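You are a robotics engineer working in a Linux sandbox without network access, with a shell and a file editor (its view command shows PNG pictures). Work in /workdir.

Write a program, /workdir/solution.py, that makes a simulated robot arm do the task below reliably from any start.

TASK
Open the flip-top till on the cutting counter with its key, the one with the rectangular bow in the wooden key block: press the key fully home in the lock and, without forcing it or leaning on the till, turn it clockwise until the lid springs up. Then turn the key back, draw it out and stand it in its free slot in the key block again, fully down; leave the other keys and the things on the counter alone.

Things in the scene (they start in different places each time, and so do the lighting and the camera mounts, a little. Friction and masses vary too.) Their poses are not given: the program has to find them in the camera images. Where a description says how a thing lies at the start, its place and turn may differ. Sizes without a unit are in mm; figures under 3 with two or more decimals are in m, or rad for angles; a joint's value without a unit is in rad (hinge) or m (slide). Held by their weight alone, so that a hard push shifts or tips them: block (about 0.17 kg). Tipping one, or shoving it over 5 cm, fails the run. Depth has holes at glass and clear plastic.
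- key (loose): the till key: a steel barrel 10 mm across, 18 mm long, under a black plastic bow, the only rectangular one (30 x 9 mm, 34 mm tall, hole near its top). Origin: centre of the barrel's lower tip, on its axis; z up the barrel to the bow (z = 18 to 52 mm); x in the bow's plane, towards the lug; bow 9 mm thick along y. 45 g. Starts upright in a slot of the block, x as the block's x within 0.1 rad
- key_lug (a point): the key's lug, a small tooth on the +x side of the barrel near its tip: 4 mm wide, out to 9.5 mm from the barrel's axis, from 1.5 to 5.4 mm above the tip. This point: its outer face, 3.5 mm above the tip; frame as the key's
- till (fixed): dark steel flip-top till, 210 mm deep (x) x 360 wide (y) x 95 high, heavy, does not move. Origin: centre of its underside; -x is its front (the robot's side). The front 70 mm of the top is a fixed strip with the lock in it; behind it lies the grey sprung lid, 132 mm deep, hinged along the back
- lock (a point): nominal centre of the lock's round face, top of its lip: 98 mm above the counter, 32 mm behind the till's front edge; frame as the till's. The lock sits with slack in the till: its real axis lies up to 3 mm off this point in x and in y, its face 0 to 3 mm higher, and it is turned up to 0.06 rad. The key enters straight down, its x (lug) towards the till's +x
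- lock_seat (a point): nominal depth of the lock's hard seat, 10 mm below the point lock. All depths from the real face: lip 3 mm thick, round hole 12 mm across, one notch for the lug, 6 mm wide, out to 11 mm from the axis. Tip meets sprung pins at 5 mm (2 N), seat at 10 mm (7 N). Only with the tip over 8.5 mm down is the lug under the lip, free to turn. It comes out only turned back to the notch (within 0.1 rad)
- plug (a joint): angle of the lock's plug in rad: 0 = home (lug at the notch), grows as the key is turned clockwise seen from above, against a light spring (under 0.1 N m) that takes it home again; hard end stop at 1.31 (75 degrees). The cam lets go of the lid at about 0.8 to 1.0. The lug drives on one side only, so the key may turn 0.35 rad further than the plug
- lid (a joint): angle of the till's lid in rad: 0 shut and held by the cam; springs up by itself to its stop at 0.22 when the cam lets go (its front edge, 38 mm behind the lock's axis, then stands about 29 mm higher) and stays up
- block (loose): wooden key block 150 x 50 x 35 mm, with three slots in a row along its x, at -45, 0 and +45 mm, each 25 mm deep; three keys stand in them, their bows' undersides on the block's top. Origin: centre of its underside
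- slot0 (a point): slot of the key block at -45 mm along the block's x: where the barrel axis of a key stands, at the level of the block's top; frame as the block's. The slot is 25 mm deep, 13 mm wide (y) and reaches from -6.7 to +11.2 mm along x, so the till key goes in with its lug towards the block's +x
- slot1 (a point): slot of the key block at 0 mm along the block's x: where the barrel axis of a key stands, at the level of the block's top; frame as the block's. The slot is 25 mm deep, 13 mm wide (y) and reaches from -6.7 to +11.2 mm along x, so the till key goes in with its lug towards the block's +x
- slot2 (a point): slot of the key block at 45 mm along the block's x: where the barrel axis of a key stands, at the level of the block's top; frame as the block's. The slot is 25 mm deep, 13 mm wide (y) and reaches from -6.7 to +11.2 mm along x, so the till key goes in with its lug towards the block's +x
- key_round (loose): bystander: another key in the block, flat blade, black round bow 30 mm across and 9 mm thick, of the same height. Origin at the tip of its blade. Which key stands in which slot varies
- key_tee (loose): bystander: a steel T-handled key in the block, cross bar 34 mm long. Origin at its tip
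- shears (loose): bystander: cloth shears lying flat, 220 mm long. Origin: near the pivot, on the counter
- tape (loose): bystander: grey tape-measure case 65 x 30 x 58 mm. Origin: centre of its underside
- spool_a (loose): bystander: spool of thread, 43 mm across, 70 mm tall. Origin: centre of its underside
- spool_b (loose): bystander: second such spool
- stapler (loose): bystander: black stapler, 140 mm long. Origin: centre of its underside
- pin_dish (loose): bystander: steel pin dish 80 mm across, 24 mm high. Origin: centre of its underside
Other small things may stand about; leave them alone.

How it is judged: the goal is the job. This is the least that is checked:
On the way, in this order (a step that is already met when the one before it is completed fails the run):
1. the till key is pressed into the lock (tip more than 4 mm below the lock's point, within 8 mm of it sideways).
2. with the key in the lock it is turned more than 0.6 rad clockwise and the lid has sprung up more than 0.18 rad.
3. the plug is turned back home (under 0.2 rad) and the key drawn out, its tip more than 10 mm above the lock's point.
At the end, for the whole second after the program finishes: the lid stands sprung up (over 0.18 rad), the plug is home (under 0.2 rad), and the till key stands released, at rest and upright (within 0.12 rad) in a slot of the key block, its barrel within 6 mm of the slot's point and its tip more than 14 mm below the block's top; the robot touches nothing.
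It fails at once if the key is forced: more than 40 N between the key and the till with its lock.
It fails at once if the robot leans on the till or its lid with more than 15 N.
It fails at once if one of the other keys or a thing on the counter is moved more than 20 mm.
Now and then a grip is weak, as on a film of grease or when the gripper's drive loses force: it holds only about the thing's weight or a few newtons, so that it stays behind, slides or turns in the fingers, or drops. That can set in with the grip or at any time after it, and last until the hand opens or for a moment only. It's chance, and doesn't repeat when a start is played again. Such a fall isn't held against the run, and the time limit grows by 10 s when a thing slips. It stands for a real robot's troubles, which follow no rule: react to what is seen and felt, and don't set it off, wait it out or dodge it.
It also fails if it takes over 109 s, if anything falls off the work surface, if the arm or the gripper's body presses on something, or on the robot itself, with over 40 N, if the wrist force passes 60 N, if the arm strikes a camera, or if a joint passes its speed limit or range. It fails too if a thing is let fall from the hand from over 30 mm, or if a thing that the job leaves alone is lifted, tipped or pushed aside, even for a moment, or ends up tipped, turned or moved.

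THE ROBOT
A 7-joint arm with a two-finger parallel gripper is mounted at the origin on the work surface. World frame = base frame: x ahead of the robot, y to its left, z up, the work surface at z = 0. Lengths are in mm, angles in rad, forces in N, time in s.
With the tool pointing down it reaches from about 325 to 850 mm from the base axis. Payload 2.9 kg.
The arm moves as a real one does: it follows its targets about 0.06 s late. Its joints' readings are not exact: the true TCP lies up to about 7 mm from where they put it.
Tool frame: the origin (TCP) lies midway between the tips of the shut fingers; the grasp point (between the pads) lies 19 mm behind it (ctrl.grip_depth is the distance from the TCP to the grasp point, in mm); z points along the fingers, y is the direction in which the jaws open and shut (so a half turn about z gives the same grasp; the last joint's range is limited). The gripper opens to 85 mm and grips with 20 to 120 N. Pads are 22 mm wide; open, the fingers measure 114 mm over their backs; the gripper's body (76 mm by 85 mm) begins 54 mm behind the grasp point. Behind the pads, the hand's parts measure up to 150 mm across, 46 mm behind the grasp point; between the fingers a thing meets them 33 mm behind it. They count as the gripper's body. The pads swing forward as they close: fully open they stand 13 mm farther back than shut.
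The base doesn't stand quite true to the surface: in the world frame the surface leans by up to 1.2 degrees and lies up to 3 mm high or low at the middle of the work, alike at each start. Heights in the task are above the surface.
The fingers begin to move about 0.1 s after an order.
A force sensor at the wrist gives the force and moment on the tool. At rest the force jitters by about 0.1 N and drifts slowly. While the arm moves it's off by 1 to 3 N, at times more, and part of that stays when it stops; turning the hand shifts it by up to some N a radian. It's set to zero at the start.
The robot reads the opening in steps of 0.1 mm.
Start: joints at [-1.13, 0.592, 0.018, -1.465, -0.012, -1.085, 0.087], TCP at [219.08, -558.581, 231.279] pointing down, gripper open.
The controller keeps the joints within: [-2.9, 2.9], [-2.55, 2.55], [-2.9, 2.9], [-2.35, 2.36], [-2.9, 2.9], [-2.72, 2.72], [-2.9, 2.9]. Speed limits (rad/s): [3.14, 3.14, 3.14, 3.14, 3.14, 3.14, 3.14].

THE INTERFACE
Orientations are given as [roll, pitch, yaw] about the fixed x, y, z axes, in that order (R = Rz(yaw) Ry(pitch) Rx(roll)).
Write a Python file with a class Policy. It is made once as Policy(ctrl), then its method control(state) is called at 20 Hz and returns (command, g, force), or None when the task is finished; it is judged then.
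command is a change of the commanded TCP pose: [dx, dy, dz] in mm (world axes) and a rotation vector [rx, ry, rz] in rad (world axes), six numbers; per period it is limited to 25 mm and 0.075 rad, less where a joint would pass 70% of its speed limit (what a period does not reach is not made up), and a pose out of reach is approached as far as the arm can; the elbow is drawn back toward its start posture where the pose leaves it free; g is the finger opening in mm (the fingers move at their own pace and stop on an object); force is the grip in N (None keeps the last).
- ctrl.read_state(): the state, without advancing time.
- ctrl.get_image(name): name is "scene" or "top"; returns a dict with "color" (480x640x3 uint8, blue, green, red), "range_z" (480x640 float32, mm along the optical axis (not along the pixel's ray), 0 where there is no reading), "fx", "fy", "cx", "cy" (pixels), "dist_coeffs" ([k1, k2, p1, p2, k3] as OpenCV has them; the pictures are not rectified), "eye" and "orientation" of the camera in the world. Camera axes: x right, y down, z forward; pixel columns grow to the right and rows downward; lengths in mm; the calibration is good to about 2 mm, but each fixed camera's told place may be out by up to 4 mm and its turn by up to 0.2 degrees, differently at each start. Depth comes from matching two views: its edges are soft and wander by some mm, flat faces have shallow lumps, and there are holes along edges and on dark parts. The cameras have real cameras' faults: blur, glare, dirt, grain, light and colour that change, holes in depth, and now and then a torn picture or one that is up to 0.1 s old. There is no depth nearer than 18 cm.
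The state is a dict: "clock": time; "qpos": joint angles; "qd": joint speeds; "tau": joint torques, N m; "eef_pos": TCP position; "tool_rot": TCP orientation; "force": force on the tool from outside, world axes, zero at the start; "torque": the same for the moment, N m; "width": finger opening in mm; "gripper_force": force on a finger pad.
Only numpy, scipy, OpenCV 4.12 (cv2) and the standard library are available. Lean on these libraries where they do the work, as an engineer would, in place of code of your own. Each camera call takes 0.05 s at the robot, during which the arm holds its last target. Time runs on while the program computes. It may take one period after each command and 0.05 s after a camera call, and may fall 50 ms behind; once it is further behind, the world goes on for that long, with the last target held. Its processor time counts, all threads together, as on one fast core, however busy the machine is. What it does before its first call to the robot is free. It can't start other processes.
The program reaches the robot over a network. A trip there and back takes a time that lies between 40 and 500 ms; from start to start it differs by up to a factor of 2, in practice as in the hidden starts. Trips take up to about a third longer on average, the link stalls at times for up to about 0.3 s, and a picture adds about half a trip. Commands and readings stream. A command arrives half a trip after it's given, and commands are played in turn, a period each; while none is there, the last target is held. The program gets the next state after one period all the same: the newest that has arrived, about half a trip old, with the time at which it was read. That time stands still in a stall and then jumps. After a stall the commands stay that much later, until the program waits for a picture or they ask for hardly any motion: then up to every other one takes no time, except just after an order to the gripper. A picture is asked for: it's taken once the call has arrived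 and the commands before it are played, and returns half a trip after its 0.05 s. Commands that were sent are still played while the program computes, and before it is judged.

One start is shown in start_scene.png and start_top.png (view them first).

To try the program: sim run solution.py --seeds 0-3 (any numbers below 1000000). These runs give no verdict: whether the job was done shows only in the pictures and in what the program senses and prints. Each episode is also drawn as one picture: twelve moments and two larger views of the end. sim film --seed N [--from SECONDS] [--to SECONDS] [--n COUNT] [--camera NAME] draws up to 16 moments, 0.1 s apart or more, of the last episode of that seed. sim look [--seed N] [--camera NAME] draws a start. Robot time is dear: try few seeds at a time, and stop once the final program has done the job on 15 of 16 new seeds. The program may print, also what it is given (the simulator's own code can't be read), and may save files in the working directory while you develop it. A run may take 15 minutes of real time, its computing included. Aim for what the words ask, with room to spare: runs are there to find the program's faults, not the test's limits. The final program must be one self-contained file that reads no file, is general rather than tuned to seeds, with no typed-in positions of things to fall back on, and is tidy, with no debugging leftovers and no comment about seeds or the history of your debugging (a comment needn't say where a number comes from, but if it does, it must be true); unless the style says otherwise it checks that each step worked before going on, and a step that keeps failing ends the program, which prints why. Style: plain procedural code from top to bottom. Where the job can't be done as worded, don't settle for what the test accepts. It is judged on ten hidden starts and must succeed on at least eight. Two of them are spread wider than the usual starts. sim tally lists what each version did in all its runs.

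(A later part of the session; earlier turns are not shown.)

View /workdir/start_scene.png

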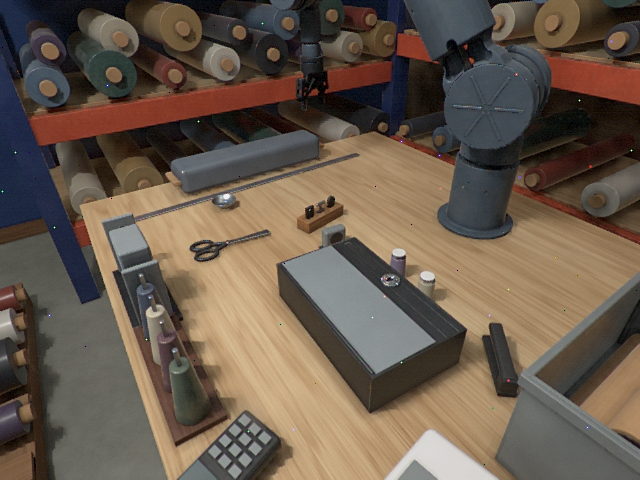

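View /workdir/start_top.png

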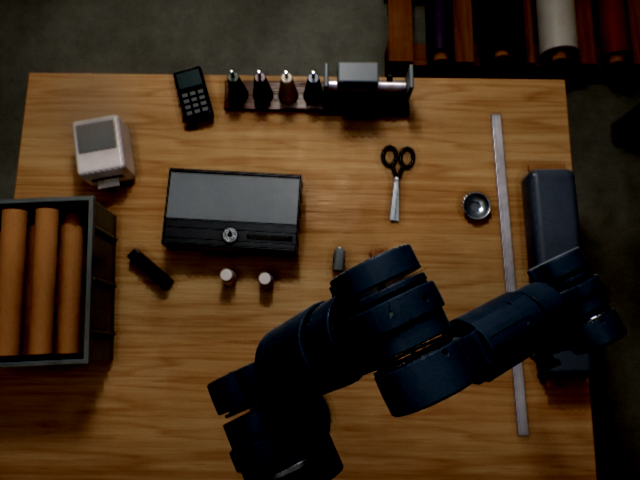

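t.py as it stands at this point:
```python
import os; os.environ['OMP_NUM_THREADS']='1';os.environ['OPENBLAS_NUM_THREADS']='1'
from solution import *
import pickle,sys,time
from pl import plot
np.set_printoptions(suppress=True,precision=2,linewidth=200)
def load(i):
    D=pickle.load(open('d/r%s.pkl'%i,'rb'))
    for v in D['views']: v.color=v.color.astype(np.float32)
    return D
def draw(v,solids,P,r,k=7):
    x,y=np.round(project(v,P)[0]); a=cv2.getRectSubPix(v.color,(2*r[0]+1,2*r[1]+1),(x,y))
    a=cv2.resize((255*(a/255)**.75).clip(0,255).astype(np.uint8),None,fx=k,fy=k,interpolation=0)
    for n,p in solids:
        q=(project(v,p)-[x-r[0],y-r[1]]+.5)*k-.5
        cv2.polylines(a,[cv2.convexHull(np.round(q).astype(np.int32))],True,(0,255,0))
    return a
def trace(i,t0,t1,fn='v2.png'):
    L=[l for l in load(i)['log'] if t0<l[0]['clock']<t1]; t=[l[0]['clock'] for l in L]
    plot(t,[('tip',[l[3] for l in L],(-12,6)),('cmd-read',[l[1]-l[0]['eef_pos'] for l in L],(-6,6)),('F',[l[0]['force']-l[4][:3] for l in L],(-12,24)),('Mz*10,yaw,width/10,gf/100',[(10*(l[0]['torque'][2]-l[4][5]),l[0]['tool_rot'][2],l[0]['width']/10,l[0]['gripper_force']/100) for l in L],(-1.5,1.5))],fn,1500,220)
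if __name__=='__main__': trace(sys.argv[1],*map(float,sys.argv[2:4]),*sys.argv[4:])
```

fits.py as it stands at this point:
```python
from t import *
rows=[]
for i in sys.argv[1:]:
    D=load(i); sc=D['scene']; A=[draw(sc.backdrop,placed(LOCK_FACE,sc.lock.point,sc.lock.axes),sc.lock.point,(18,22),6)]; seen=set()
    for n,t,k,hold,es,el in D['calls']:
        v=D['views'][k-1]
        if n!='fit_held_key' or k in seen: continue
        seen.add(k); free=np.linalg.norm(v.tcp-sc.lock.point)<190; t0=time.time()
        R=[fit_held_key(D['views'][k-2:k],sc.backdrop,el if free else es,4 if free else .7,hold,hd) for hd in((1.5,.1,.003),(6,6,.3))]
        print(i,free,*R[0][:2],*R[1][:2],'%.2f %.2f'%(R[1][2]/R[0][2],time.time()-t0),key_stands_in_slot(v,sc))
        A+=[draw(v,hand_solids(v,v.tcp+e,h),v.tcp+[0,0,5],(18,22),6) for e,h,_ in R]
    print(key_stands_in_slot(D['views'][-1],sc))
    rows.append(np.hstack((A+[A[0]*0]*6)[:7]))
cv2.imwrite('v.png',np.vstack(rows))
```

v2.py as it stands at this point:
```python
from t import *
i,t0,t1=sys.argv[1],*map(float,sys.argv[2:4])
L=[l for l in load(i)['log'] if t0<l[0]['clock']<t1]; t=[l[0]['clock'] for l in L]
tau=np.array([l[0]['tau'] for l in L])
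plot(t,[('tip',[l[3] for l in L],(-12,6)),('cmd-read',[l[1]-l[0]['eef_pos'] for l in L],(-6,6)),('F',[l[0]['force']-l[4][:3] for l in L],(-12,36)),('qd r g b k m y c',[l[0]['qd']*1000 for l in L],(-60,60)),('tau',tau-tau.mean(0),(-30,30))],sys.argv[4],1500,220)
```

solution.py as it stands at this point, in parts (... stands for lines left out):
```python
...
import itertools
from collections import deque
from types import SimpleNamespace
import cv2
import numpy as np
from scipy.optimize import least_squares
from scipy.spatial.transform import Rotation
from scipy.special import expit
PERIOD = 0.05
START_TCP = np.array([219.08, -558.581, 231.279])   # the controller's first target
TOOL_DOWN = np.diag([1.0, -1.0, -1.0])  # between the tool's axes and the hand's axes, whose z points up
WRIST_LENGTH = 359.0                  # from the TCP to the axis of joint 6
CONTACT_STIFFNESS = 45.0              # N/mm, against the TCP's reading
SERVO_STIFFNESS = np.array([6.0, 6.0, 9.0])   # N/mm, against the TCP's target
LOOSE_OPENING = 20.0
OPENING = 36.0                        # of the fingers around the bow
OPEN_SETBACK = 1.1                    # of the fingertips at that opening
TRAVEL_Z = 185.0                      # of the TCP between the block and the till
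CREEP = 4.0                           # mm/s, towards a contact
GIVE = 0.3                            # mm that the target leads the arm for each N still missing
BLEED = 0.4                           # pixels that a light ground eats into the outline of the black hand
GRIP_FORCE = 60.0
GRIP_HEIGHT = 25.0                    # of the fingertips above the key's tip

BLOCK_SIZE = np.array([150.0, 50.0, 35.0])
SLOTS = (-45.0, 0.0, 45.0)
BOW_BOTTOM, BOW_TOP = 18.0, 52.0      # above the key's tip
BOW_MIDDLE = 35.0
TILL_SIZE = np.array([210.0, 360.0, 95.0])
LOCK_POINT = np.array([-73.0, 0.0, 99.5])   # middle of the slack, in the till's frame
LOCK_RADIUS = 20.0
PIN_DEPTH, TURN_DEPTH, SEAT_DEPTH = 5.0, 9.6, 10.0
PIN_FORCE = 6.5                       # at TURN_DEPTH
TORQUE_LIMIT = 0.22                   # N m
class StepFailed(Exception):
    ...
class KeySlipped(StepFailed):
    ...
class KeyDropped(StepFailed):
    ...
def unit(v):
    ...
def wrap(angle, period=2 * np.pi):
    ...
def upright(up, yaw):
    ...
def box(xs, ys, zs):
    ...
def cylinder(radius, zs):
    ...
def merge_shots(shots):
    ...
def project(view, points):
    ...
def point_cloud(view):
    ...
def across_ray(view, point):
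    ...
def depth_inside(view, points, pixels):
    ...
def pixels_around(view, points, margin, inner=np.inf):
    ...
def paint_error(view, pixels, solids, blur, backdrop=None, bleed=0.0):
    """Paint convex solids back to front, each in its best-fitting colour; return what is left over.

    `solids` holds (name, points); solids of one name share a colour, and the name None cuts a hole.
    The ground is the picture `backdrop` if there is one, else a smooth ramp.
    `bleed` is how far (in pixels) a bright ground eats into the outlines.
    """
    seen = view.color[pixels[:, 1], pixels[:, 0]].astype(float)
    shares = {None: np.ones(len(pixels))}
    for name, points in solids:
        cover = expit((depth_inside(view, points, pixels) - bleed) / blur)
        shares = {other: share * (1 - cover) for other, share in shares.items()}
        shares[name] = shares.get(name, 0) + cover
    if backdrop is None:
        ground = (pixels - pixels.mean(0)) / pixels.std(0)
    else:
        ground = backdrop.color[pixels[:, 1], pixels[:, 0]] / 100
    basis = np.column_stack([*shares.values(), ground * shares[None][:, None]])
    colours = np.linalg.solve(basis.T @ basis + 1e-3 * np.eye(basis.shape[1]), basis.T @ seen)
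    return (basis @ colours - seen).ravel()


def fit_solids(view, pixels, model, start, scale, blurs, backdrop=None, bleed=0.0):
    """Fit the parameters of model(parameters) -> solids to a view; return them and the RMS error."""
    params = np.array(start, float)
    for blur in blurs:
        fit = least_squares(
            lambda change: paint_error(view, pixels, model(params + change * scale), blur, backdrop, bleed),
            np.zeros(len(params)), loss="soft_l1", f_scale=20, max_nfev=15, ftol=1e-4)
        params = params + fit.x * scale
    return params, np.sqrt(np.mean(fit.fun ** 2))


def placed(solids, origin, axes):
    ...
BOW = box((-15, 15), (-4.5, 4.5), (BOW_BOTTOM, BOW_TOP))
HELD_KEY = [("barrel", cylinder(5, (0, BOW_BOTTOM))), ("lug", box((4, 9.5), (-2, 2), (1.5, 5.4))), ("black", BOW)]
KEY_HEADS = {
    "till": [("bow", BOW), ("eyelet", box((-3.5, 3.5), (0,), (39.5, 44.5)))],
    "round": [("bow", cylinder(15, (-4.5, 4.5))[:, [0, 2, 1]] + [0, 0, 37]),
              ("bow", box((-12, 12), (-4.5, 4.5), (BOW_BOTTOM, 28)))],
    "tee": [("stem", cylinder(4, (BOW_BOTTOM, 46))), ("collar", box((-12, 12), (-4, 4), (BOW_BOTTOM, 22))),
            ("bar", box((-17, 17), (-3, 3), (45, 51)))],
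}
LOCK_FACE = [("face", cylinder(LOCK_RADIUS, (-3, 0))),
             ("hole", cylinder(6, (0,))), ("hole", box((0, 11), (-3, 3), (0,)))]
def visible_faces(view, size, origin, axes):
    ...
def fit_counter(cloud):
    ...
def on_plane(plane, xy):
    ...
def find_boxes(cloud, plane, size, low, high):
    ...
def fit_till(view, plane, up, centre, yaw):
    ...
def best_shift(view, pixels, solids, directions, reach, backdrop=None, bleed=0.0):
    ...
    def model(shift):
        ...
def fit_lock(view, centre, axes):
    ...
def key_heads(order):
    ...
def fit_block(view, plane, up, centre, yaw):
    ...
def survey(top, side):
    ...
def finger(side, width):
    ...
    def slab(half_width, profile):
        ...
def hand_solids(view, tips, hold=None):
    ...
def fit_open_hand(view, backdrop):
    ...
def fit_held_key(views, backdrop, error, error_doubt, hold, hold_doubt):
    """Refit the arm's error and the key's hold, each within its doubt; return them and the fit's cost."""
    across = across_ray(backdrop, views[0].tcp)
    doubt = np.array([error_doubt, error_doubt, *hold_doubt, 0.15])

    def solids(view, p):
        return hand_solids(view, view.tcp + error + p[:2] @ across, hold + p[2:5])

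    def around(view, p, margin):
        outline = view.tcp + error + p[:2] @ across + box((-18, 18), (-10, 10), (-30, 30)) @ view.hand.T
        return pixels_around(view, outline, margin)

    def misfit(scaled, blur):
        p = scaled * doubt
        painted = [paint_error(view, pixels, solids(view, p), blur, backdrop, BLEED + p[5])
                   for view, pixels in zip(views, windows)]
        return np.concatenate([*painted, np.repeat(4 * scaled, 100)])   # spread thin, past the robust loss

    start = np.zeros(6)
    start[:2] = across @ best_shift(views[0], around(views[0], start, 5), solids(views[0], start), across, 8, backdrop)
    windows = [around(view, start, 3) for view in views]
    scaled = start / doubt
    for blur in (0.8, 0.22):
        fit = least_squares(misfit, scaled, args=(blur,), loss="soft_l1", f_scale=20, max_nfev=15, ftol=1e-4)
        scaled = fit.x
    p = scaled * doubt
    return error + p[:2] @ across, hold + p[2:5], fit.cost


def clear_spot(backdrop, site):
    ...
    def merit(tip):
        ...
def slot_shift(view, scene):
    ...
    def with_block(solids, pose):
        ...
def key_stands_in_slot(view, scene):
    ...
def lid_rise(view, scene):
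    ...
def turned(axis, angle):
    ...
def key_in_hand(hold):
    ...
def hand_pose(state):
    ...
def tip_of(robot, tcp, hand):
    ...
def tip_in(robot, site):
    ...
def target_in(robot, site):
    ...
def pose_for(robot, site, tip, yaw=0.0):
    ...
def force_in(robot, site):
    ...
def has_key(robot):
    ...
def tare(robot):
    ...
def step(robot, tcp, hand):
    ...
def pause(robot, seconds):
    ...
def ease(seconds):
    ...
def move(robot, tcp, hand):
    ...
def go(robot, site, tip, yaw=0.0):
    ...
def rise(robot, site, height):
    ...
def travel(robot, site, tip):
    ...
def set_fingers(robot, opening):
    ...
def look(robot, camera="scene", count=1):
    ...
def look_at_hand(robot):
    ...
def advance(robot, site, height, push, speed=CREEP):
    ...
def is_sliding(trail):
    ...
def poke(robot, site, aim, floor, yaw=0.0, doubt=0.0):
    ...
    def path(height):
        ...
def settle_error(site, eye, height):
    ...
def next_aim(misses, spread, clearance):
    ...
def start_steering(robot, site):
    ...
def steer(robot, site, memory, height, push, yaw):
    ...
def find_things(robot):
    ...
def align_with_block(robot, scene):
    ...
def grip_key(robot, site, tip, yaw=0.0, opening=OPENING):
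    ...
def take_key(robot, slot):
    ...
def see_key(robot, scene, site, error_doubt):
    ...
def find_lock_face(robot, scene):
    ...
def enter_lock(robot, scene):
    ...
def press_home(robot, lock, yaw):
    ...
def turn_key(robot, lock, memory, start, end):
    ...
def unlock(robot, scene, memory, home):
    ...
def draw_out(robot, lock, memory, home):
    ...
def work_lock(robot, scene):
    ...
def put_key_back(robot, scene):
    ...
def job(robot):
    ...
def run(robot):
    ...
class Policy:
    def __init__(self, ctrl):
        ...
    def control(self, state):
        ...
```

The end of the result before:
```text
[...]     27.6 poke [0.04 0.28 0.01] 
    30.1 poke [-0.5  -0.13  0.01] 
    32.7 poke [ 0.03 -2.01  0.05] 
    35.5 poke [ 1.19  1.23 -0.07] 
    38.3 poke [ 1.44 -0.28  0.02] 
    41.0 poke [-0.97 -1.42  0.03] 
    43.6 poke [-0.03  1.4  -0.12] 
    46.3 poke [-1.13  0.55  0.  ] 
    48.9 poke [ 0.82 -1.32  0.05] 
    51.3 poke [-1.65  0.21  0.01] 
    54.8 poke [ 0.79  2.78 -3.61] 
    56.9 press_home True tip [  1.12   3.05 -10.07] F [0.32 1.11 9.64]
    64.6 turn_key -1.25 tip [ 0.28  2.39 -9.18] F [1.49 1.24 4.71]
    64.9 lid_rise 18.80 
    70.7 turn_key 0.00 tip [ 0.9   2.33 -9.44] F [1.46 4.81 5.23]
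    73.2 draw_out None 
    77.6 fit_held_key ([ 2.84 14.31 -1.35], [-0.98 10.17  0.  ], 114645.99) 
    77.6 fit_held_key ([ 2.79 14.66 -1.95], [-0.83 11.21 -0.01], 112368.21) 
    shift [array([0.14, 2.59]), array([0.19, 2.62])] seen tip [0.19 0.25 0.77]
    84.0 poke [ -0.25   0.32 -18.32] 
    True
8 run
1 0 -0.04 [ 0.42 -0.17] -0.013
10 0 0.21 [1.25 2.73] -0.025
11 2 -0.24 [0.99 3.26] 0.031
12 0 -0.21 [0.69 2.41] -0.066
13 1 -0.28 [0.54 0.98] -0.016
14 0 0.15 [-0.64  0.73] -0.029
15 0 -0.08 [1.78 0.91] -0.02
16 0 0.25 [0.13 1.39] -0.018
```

```bash
cd /workdir; cat > fits.py <<'E'
from t import *
rows=[]
for i in sys.argv[1:]:
    D=load(i); sc=D['scene']; A=[draw(sc.backdrop,placed(LOCK_FACE,sc.lock.point,sc.lock.axes),sc.lock.point,(16,24),8)]; seen=set()
    k=[j for j,v in enumerate(D['views']) if 30<v.width<40][1]; v=D['views'][k]
    A.append(draw(v,hand_solids(v,v.tcp+fit_open_hand(v,sc.backdrop)+[0,0,1.1])+placed(KEY_HEADS['till'],sc.slot.point-18*sc.up,sc.slot.axes),v.tcp-[0,0,15],(16,24),8))
    for n,t,k,hold,es,el in D['calls']:
        v=D['views'][k-1]
        if n!='fit_held_key' or k in seen: continue
        seen.add(k); free=np.linalg.norm(v.tcp-sc.lock.point)<190
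        e,h,_=fit_held_key(D['views'][k-2:k],sc.backdrop,el if free else es,4 if free else .7,hold,(1.5,.1,.003))
        A+=[draw(v,s,v.tcp+[0,0,5],(16,24),8) for s in([],hand_solids(v,v.tcp+e,h))]
    rows.append(np.hstack((A+[A[0]*0]*6)[:6]))
    t0=[c[1] for c in D['calls'] if c[0]=='grip_key'][0]
    T=np.array([l[3] for l in D['log'] if t0<l[0]['clock']<t0+3 and l[3][2]<0]); print(i,'lift',T[0],T.min(0),T.max(0))
    F=np.array([np.linalg.norm(l[0]['force']-l[4][:3]) for l in D['log']]); l=D['log'][F.argmax()]; print('   peak',l[0]['clock'],l[0]['force']-l[4][:3])
cv2.imwrite('v.png',np.vstack(rows[:4]))
E
python3 fits.py 14 15 16 10 11 12 13 1; python3 v2.py 10 28 49 v2.png
```

View /workdir/v.png

View /workdir/v2.png

```text
14 lift [ -0.16   0.52 -18.  ] [ -1.66  -1.46 -18.  ] [ 0.21  0.52 -1.09]
   peak 59.8583 [-1.51  5.14 26.62]
15 lift [ -0.1   -0.29 -18.  ] [ -1.23  -1.24 -18.  ] [ 0.49  0.46 -0.6 ]
   peak 52.8583 [ 10.96   1.19 -29.55]
16 lift [ -0.12  -0.42 -17.98] [ -1.98  -0.89 -17.98] [ 0.13  0.5  -0.56]
   peak 84.3667 [-2.15  5.27 23.65]
10 lift [  0.06  -0.25 -17.93] [ -1.12  -0.42 -17.93] [ 0.28  0.64 -0.83]
   peak 59.5333 [-0.89  5.31 29.44]
11 lift [  0.17  -0.17 -17.88] [ -1.49  -0.17 -17.94] [ 0.17  0.33 -0.35]
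   peak 63.1167 [-1.95  4.61 22.52]
12 lift [  0.01   0.01 -17.96] [ -0.56  -0.11 -17.96] [ 0.11  0.24 -0.98]
   peak 61.5333 [-0.53  5.4  26.89]
13 lift [  0.13  -0.   -17.75] [ -0.96  -0.29 -17.76] [ 0.51  0.62 -0.81]
   peak 58.675 [-1.51  5.05 23.38]
1 lift [ -0.02  -0.55 -18.  ] [ -1.57  -1.29 -18.  ] [ 0.31  0.43 -0.58]
   peak 36.425 [  8.03  -1.45 -20.65]
```

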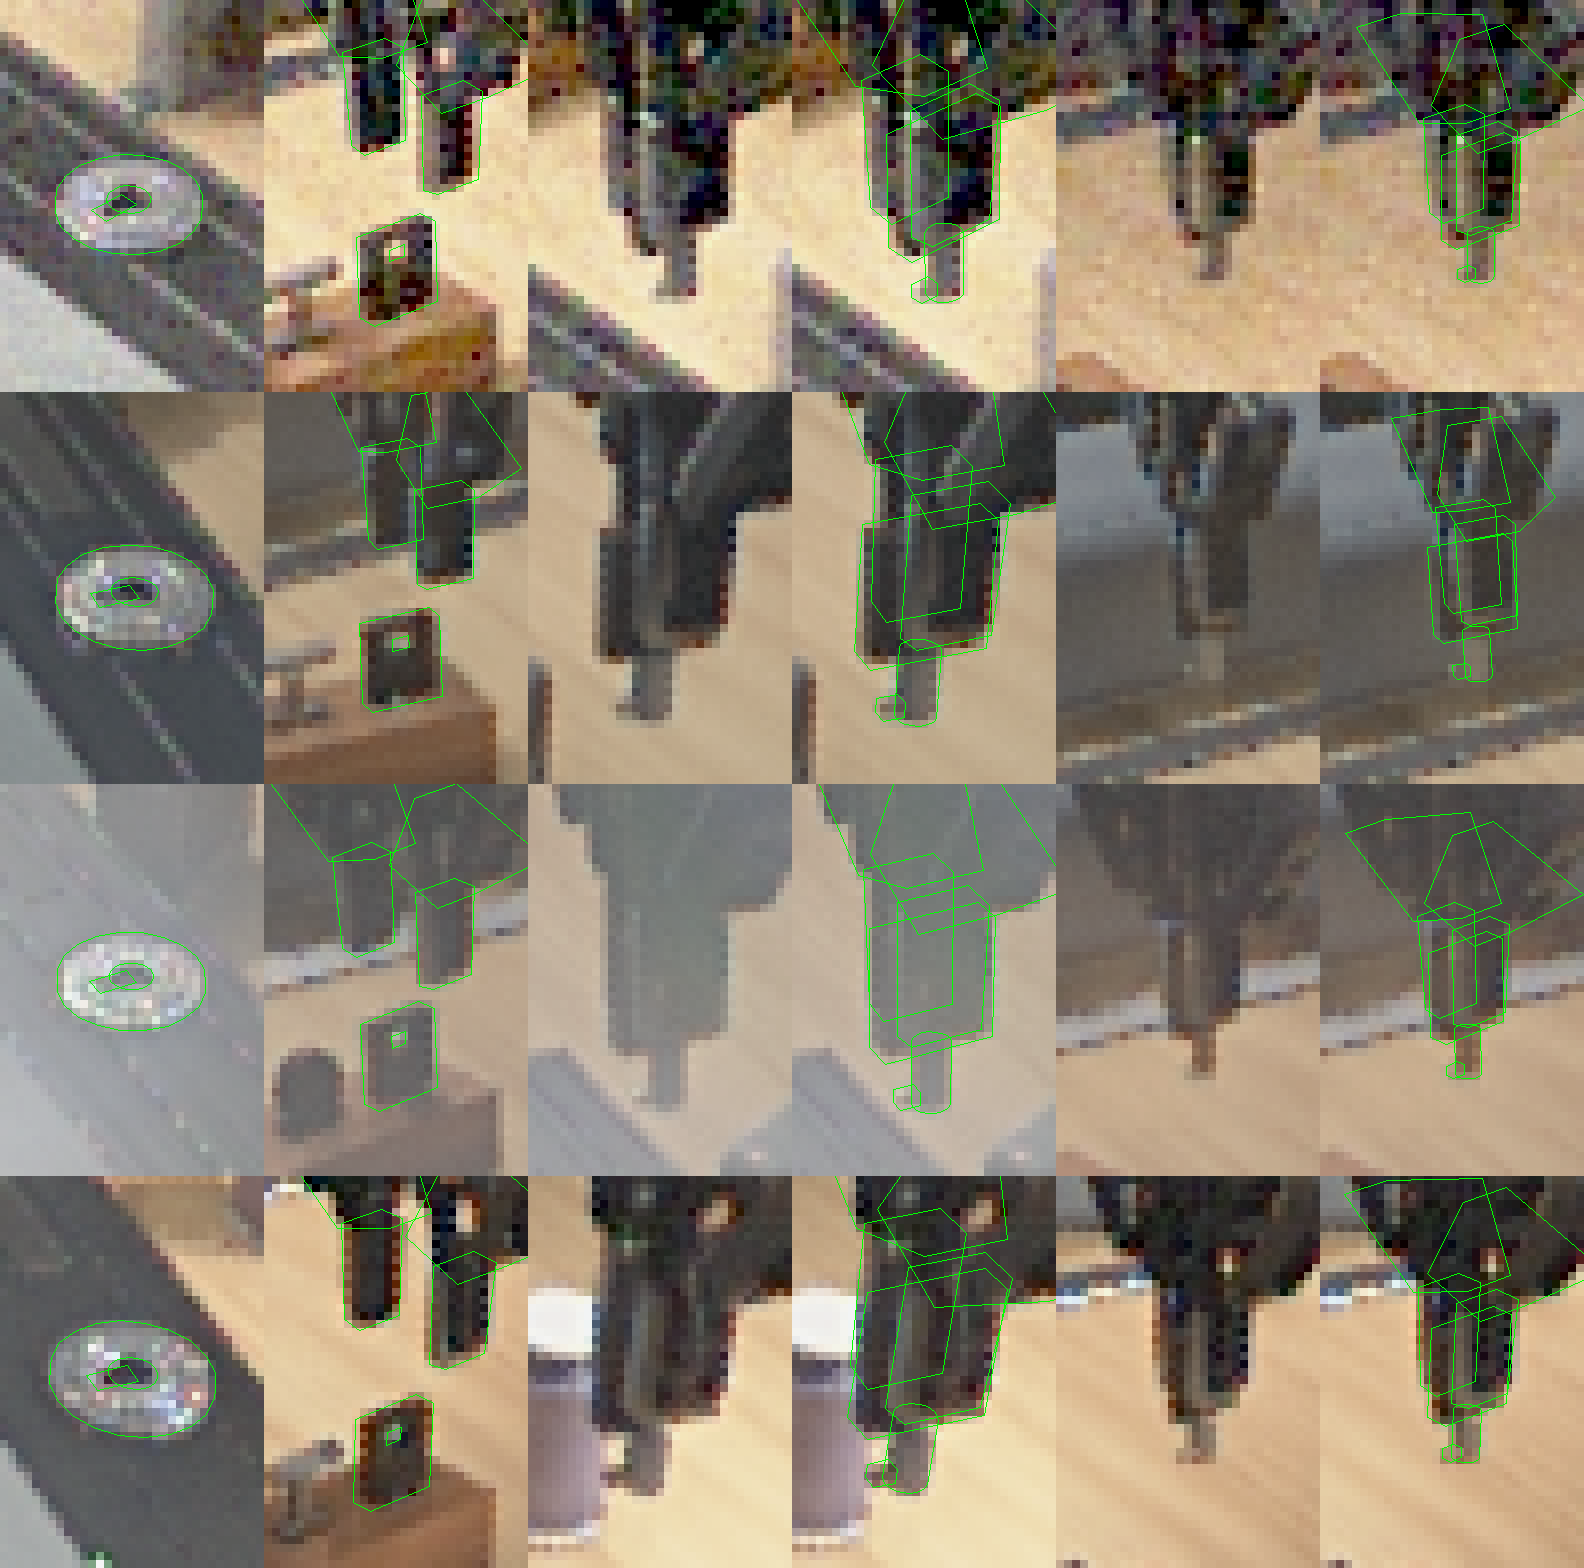

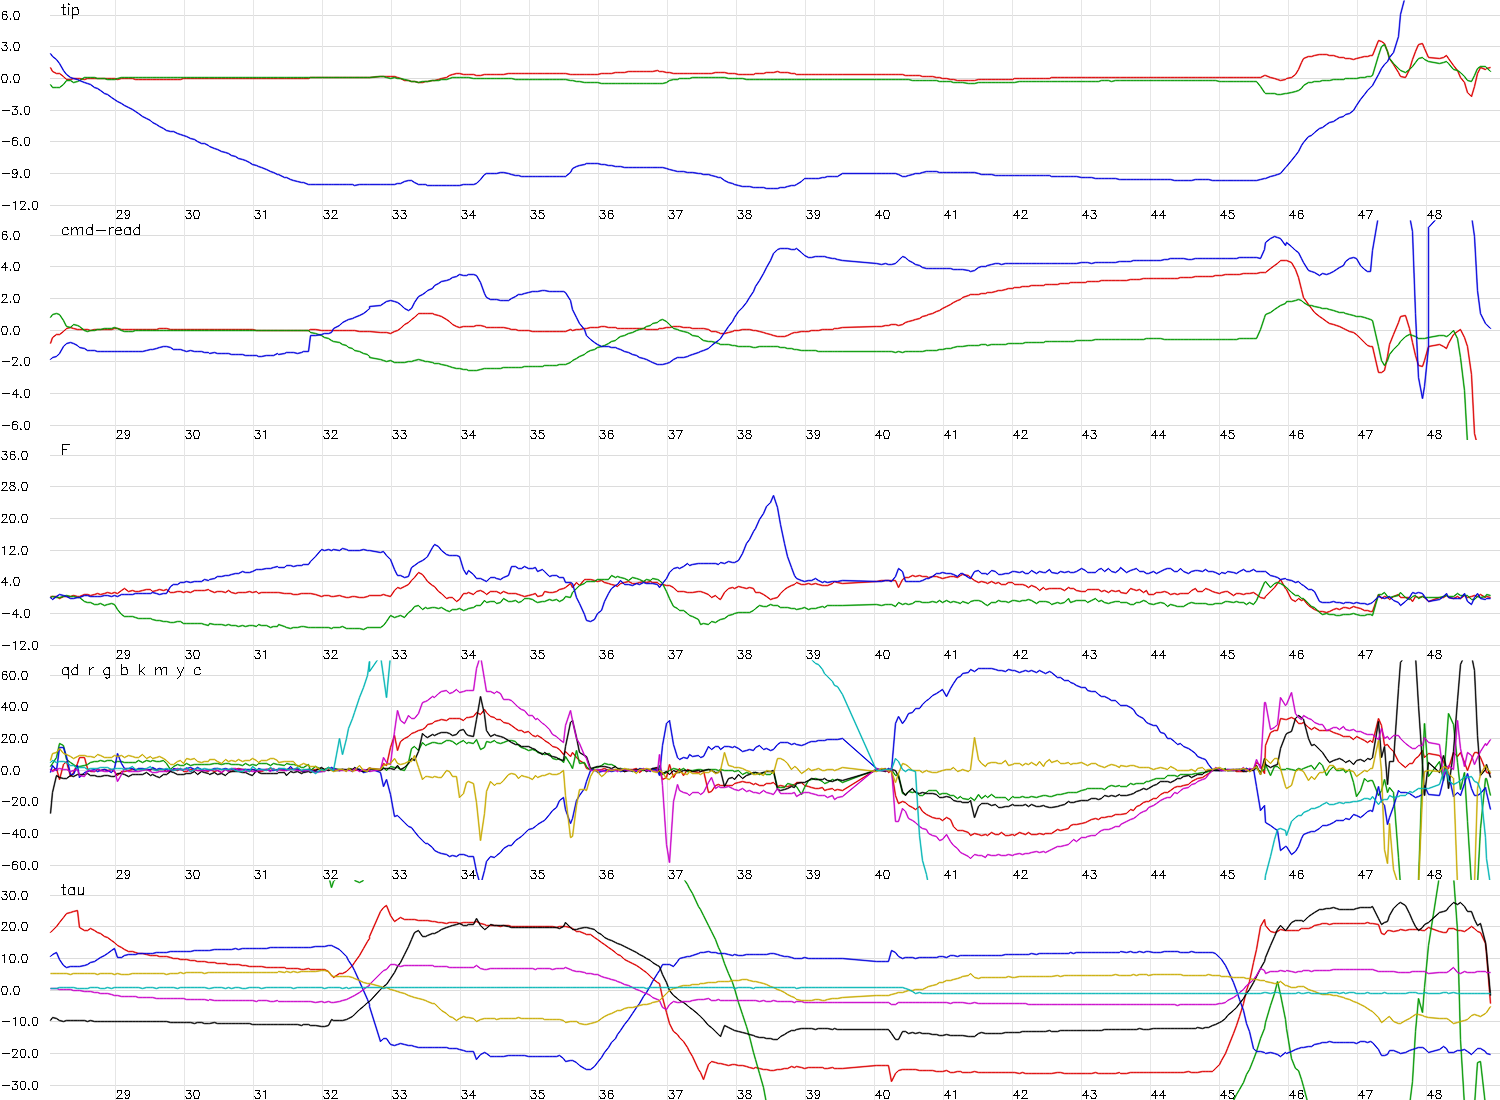

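```bash
cd /workdir; python3 v2.py 15 48 56 v2.png; cat > v3.py <<'E'
from t import *
I=[]
for i in sys.argv[1:]:
    D=load(i); t0=[c[1] for c in D['calls'] if c[0]=='press_home'][-1]
    L=[l for l in D['log'] if t0-1<l[0]['clock']<t0+19]
    plot([l[0]['clock']-t0 for l in L],[(i+' F xyz, 5*(cmd-read)z black, 5*(z+9) mag',[[*(l[0]['force']-l[4][:3]),5*(l[1]-l[0]['eef_pos'])[2],5*(l[3][2]+9)] for l in L],(-30,30))],'v3.png',1500,200); I.append(cv2.imread('v3.png'))
cv2.imwrite('v3.png',np.vstack(I))
E
python3 v3.py 1 11 12 13 14 15 16
```

View /workdir/v2.png

View /workdir/v3.png

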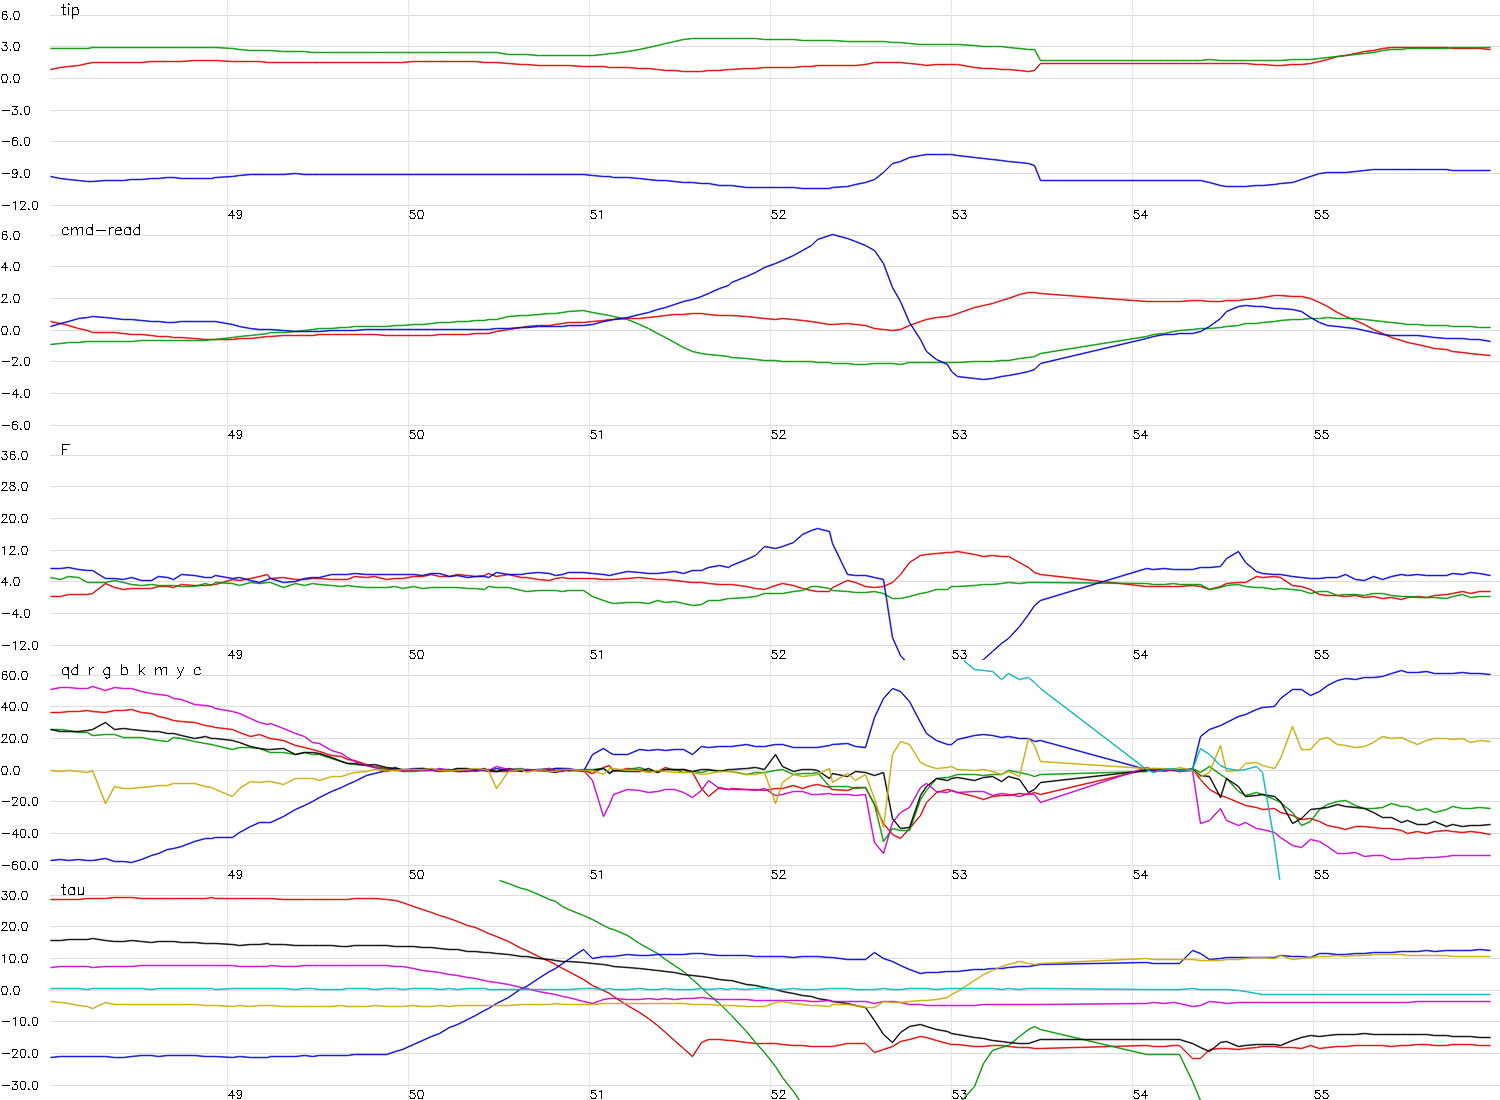

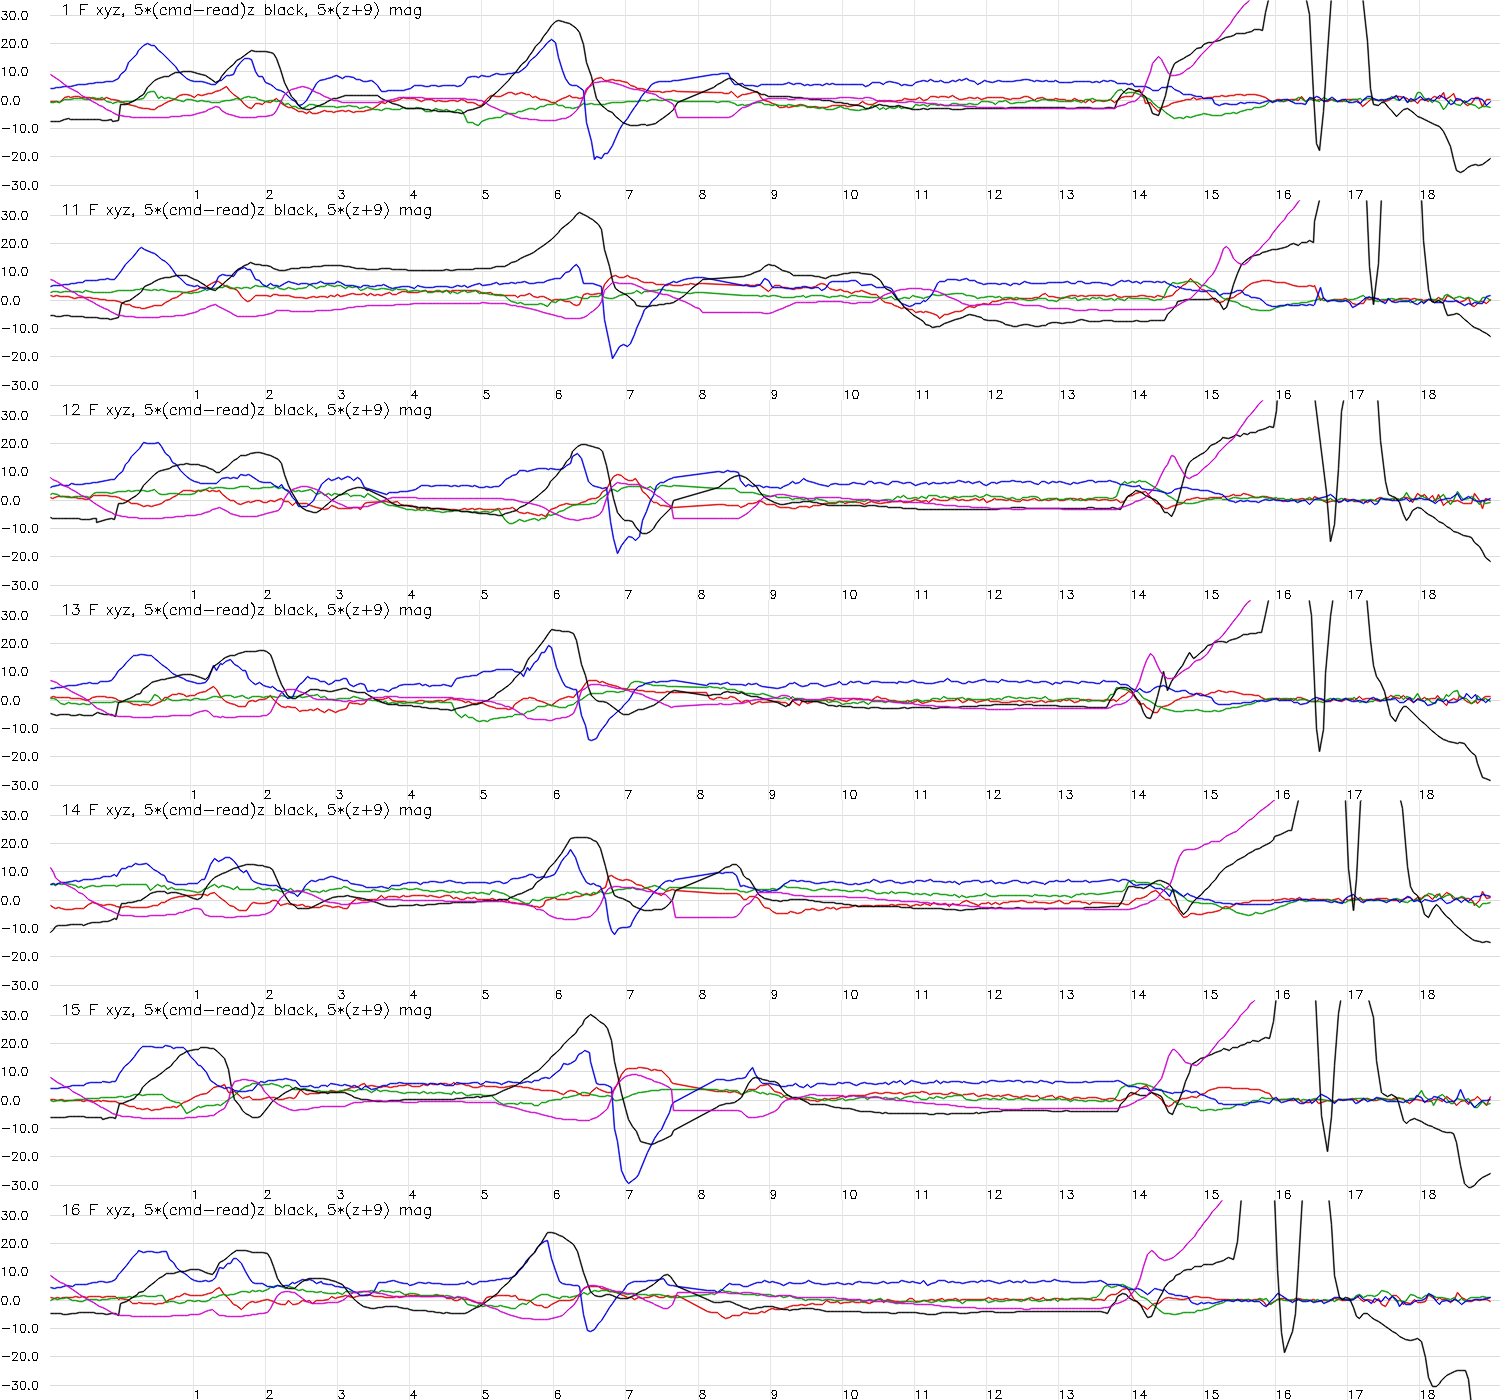

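```bash
cd /workdir; mkdir -p d/c; cp d/r1*.pkl d/c; cat > ev.py <<'E'
from t import *
import solution as S, glob, functools
def cases(files):
    out=[]
    for f in files:
        D=pickle.load(open(f,'rb')); sc=D['scene']; C=D['calls']; lock=sc.lock
        ph=[j for j,c in enumerate(C) if c[0]=='press_home']
        if len(ph)!=1 or 'draw_out' not in [c[0] for c in C]: continue
        j=max(k for k in range(ph[0]) if C[k][0]=='fit_held_key'); _,t,k,hold,es,el=C[j]; V=D['views'][k-2:k]
        for v in V: v.color=v.color.astype(np.float32)
        _,tp,_,h2,_,e2=C[ph[0]]; t1=[c[1] for c in C if c[0]=='draw_out'][0]; P=[]
        for l in D['log']:
            if tp-3<l[0]['clock']<t1 and l[3][2]<-2 and abs(lock.axes[:,0]@l[2][:,1])<.3:
                F=((l[0]['force']-l[4][:3])@lock.axes)[:2]; n=np.linalg.norm(F); P.append(l[3][:2]+F/n*(min(n/3,1)*.7+n/12))
        tcp=lock.point-e2+lock.axes@np.r_[np.mean(P,0),0]-lock.axes@key_in_hand(h2)[0]
        out.append((f[2:-4],sc,V,hold,el,tcp,D['views'][0]))
    return out
def score(name,C,lockfit=None,hd=(1.5,.1,.003),show=False):
    E=[]
    for f,sc,V,hold,el,tcp,top in C:
        e,h,_=S.fit_held_key(V,sc.backdrop,el,4,hold,hd); ax=sc.lock.axes
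        p=lockfit(sc,top) if lockfit else sc.lock.point
        d=tcp+e+ax@key_in_hand(h)[0]-p; ray=p-sc.backdrop.eye; d-=ray*(d@sc.up)/(ray@sc.up); s=across_ray(sc.backdrop,p)[0]
        E.append((d@s,d@unit(-ray*[1,1,0])))
    E=np.array(E); print(name,'mean',E.mean(0),'sd',E.std(0))
    if show: print([c[0] for c in C]);print(E.T)
    return E
def patch(*pairs):
    t=open('solution.py').read()
    for a,b in pairs: assert a in t,a; t=t.replace(a,b)
    exec(t,S.__dict__)
def lf(R=20,wall=3,bleed=0,hole=6,sep=False,hz=0):
    def f(sc,top):
        sol=[('w' if sep else 'face',cylinder(R,(-wall,0))),('face',cylinder(R,(0,))),("hole", cylinder(hole, (hz,))), ("hole", box((0, hole+5), (3-hole, hole-3), (hz,)))]
        c=sc.lock.point; v=sc.backdrop
        return c+best_shift(v,pixels_around(v,c+cylinder(26,(-2,)),0),placed(sol,c,sc.lock.axes),sc.lock.axes.T[:2],0,None,bleed)
    return f
if __name__=='__main__':
    C=cases(['d/a/r%d.pkl'%i for i in(2,3,4,5)]+['d/b/r%d.pkl'%i for i in(0,1,6,7,8,9)]+sorted(glob.glob('d/c/*.pkl')))
    score('base',C,show=True); score('z.5',C,hd=(1.5,.6,.003)); score('z3',C,hd=(3,3,.003),show=True)
    for k in(dict(sep=True),dict(R=19),dict(R=19,hole=5),dict(hole=5),dict(wall=4.5),dict(wall=4.5,sep=True),dict(wall=1.5),dict(R=19,wall=4.5,sep=True,hole=5)): score(k,C,lf(**k))
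    for b in('0.01]','0.6]'): patch(('*hold_doubt, 0.15]','*hold_doubt, '+b)); score('bleed'+b,C)
    patch(('(0.8, 0.22)','(0.8, 0.35)')); score('blur',C)
    patch(('(0.8, 0.22)','(0.8, 0.14)')); score('blur.14',C)
    patch(('f_scale=20','f_scale=200')); score('l2',C)
    patch(('pixels[:, 0]].astype(float)','pixels[:, 0]].astype(float)**2/200'),('BLEED = 0.4','BLEED = 0.3')); score('lin',C)
    patch(('pixels[:, 0]].astype(float)','pixels[:, 0]].astype(float)**.5*20'),); score('sqrt',C)
E
python3 ev.py
```

```text
base mean [-0.1   0.35] sd [0.59 1.27]
['a/r2', 'a/r3', 'a/r4', 'a/r5', 'b/r0', 'b/r1', 'b/r6', 'b/r7', 'b/r8', 'b/r9', 'c/r1', 'c/r10', 'c/r11', 'c/r12', 'c/r13', 'c/r14', 'c/r15', 'c/r16']
[[-0.51  0.62 -0.48 -0.47 -0.71 -0.37 -0.66 -0.08  1.06 -0.64 -0.29 -0.99 -0.51  0.77 -0.02  0.42  0.33  0.74]
 [-0.11  0.25 -0.54 -0.38 -1.12 -0.09 -0.2  -0.29  0.87 -1.91 -0.12 -0.47  1.48  1.71  0.05  1.25  2.71  3.27]]
z.5 mean [-0.11  0.27] sd [0.58 1.19]
z3 mean [-0.1   0.22] sd [0.57 1.14]
['a/r2', 'a/r3', 'a/r4', 'a/r5', 'b/r0', 'b/r1', 'b/r6', 'b/r7', 'b/r8', 'b/r9', 'c/r1', 'c/r10', 'c/r11', 'c/r12', 'c/r13', 'c/r14', 'c/r15', 'c/r16']
[[-0.51  0.5  -0.48 -0.47 -0.7  -0.33 -0.43 -0.1   1.02 -0.56 -0.28 -1.   -0.6   0.83 -0.02  0.43  0.27  0.71]
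 [-0.22 -0.08 -0.57 -0.36 -1.11 -0.08 -0.   -0.42  0.7  -1.84 -0.25 -0.49  1.04  0.83  0.05  1.45  2.6   2.78]]
{'sep': True} mean [-0.03 -1.03] sd [0.64 1.19]
{'R': 19} mean [-0.06 -0.07] sd [0.55 1.24]
{'R': 19, 'hole': 5} mean [-0.06 -0.  ] sd [0.55 1.24]
{'hole': 5} mean [-0.15  0.24] sd [0.62 1.23]
{'wall': 4.5} mean [-0.13  0.77] sd [0.61 1.25]
{'wall': 4.5, 'sep': True} mean [-0.02 -1.2 ] sd [0.64 1.12]
{'wall': 1.5} mean [-0.08 -0.59] sd [0.63 1.31]
{'R': 19, 'wall': 4.5, 'sep': True, 'hole': 5} mean [-0.03 -0.14] sd [0.59 1.01]
bleed0.01] mean [-0.12  0.38] sd [0.61 1.18]
bleed0.6] mean [-0.1   0.35] sd [0.59 1.28]
blur mean [-0.14  0.41] sd [0.62 1.24]
blur.14 mean [-0.07  0.4 ] sd [0.57 1.27]
l2 mean [-0.11  0.37] sd [0.58 1.32]
lin mean [-0.1   0.42] sd [0.61 1.19]
sqrt mean [-0.09  0.31] sd [0.6  1.31]
```

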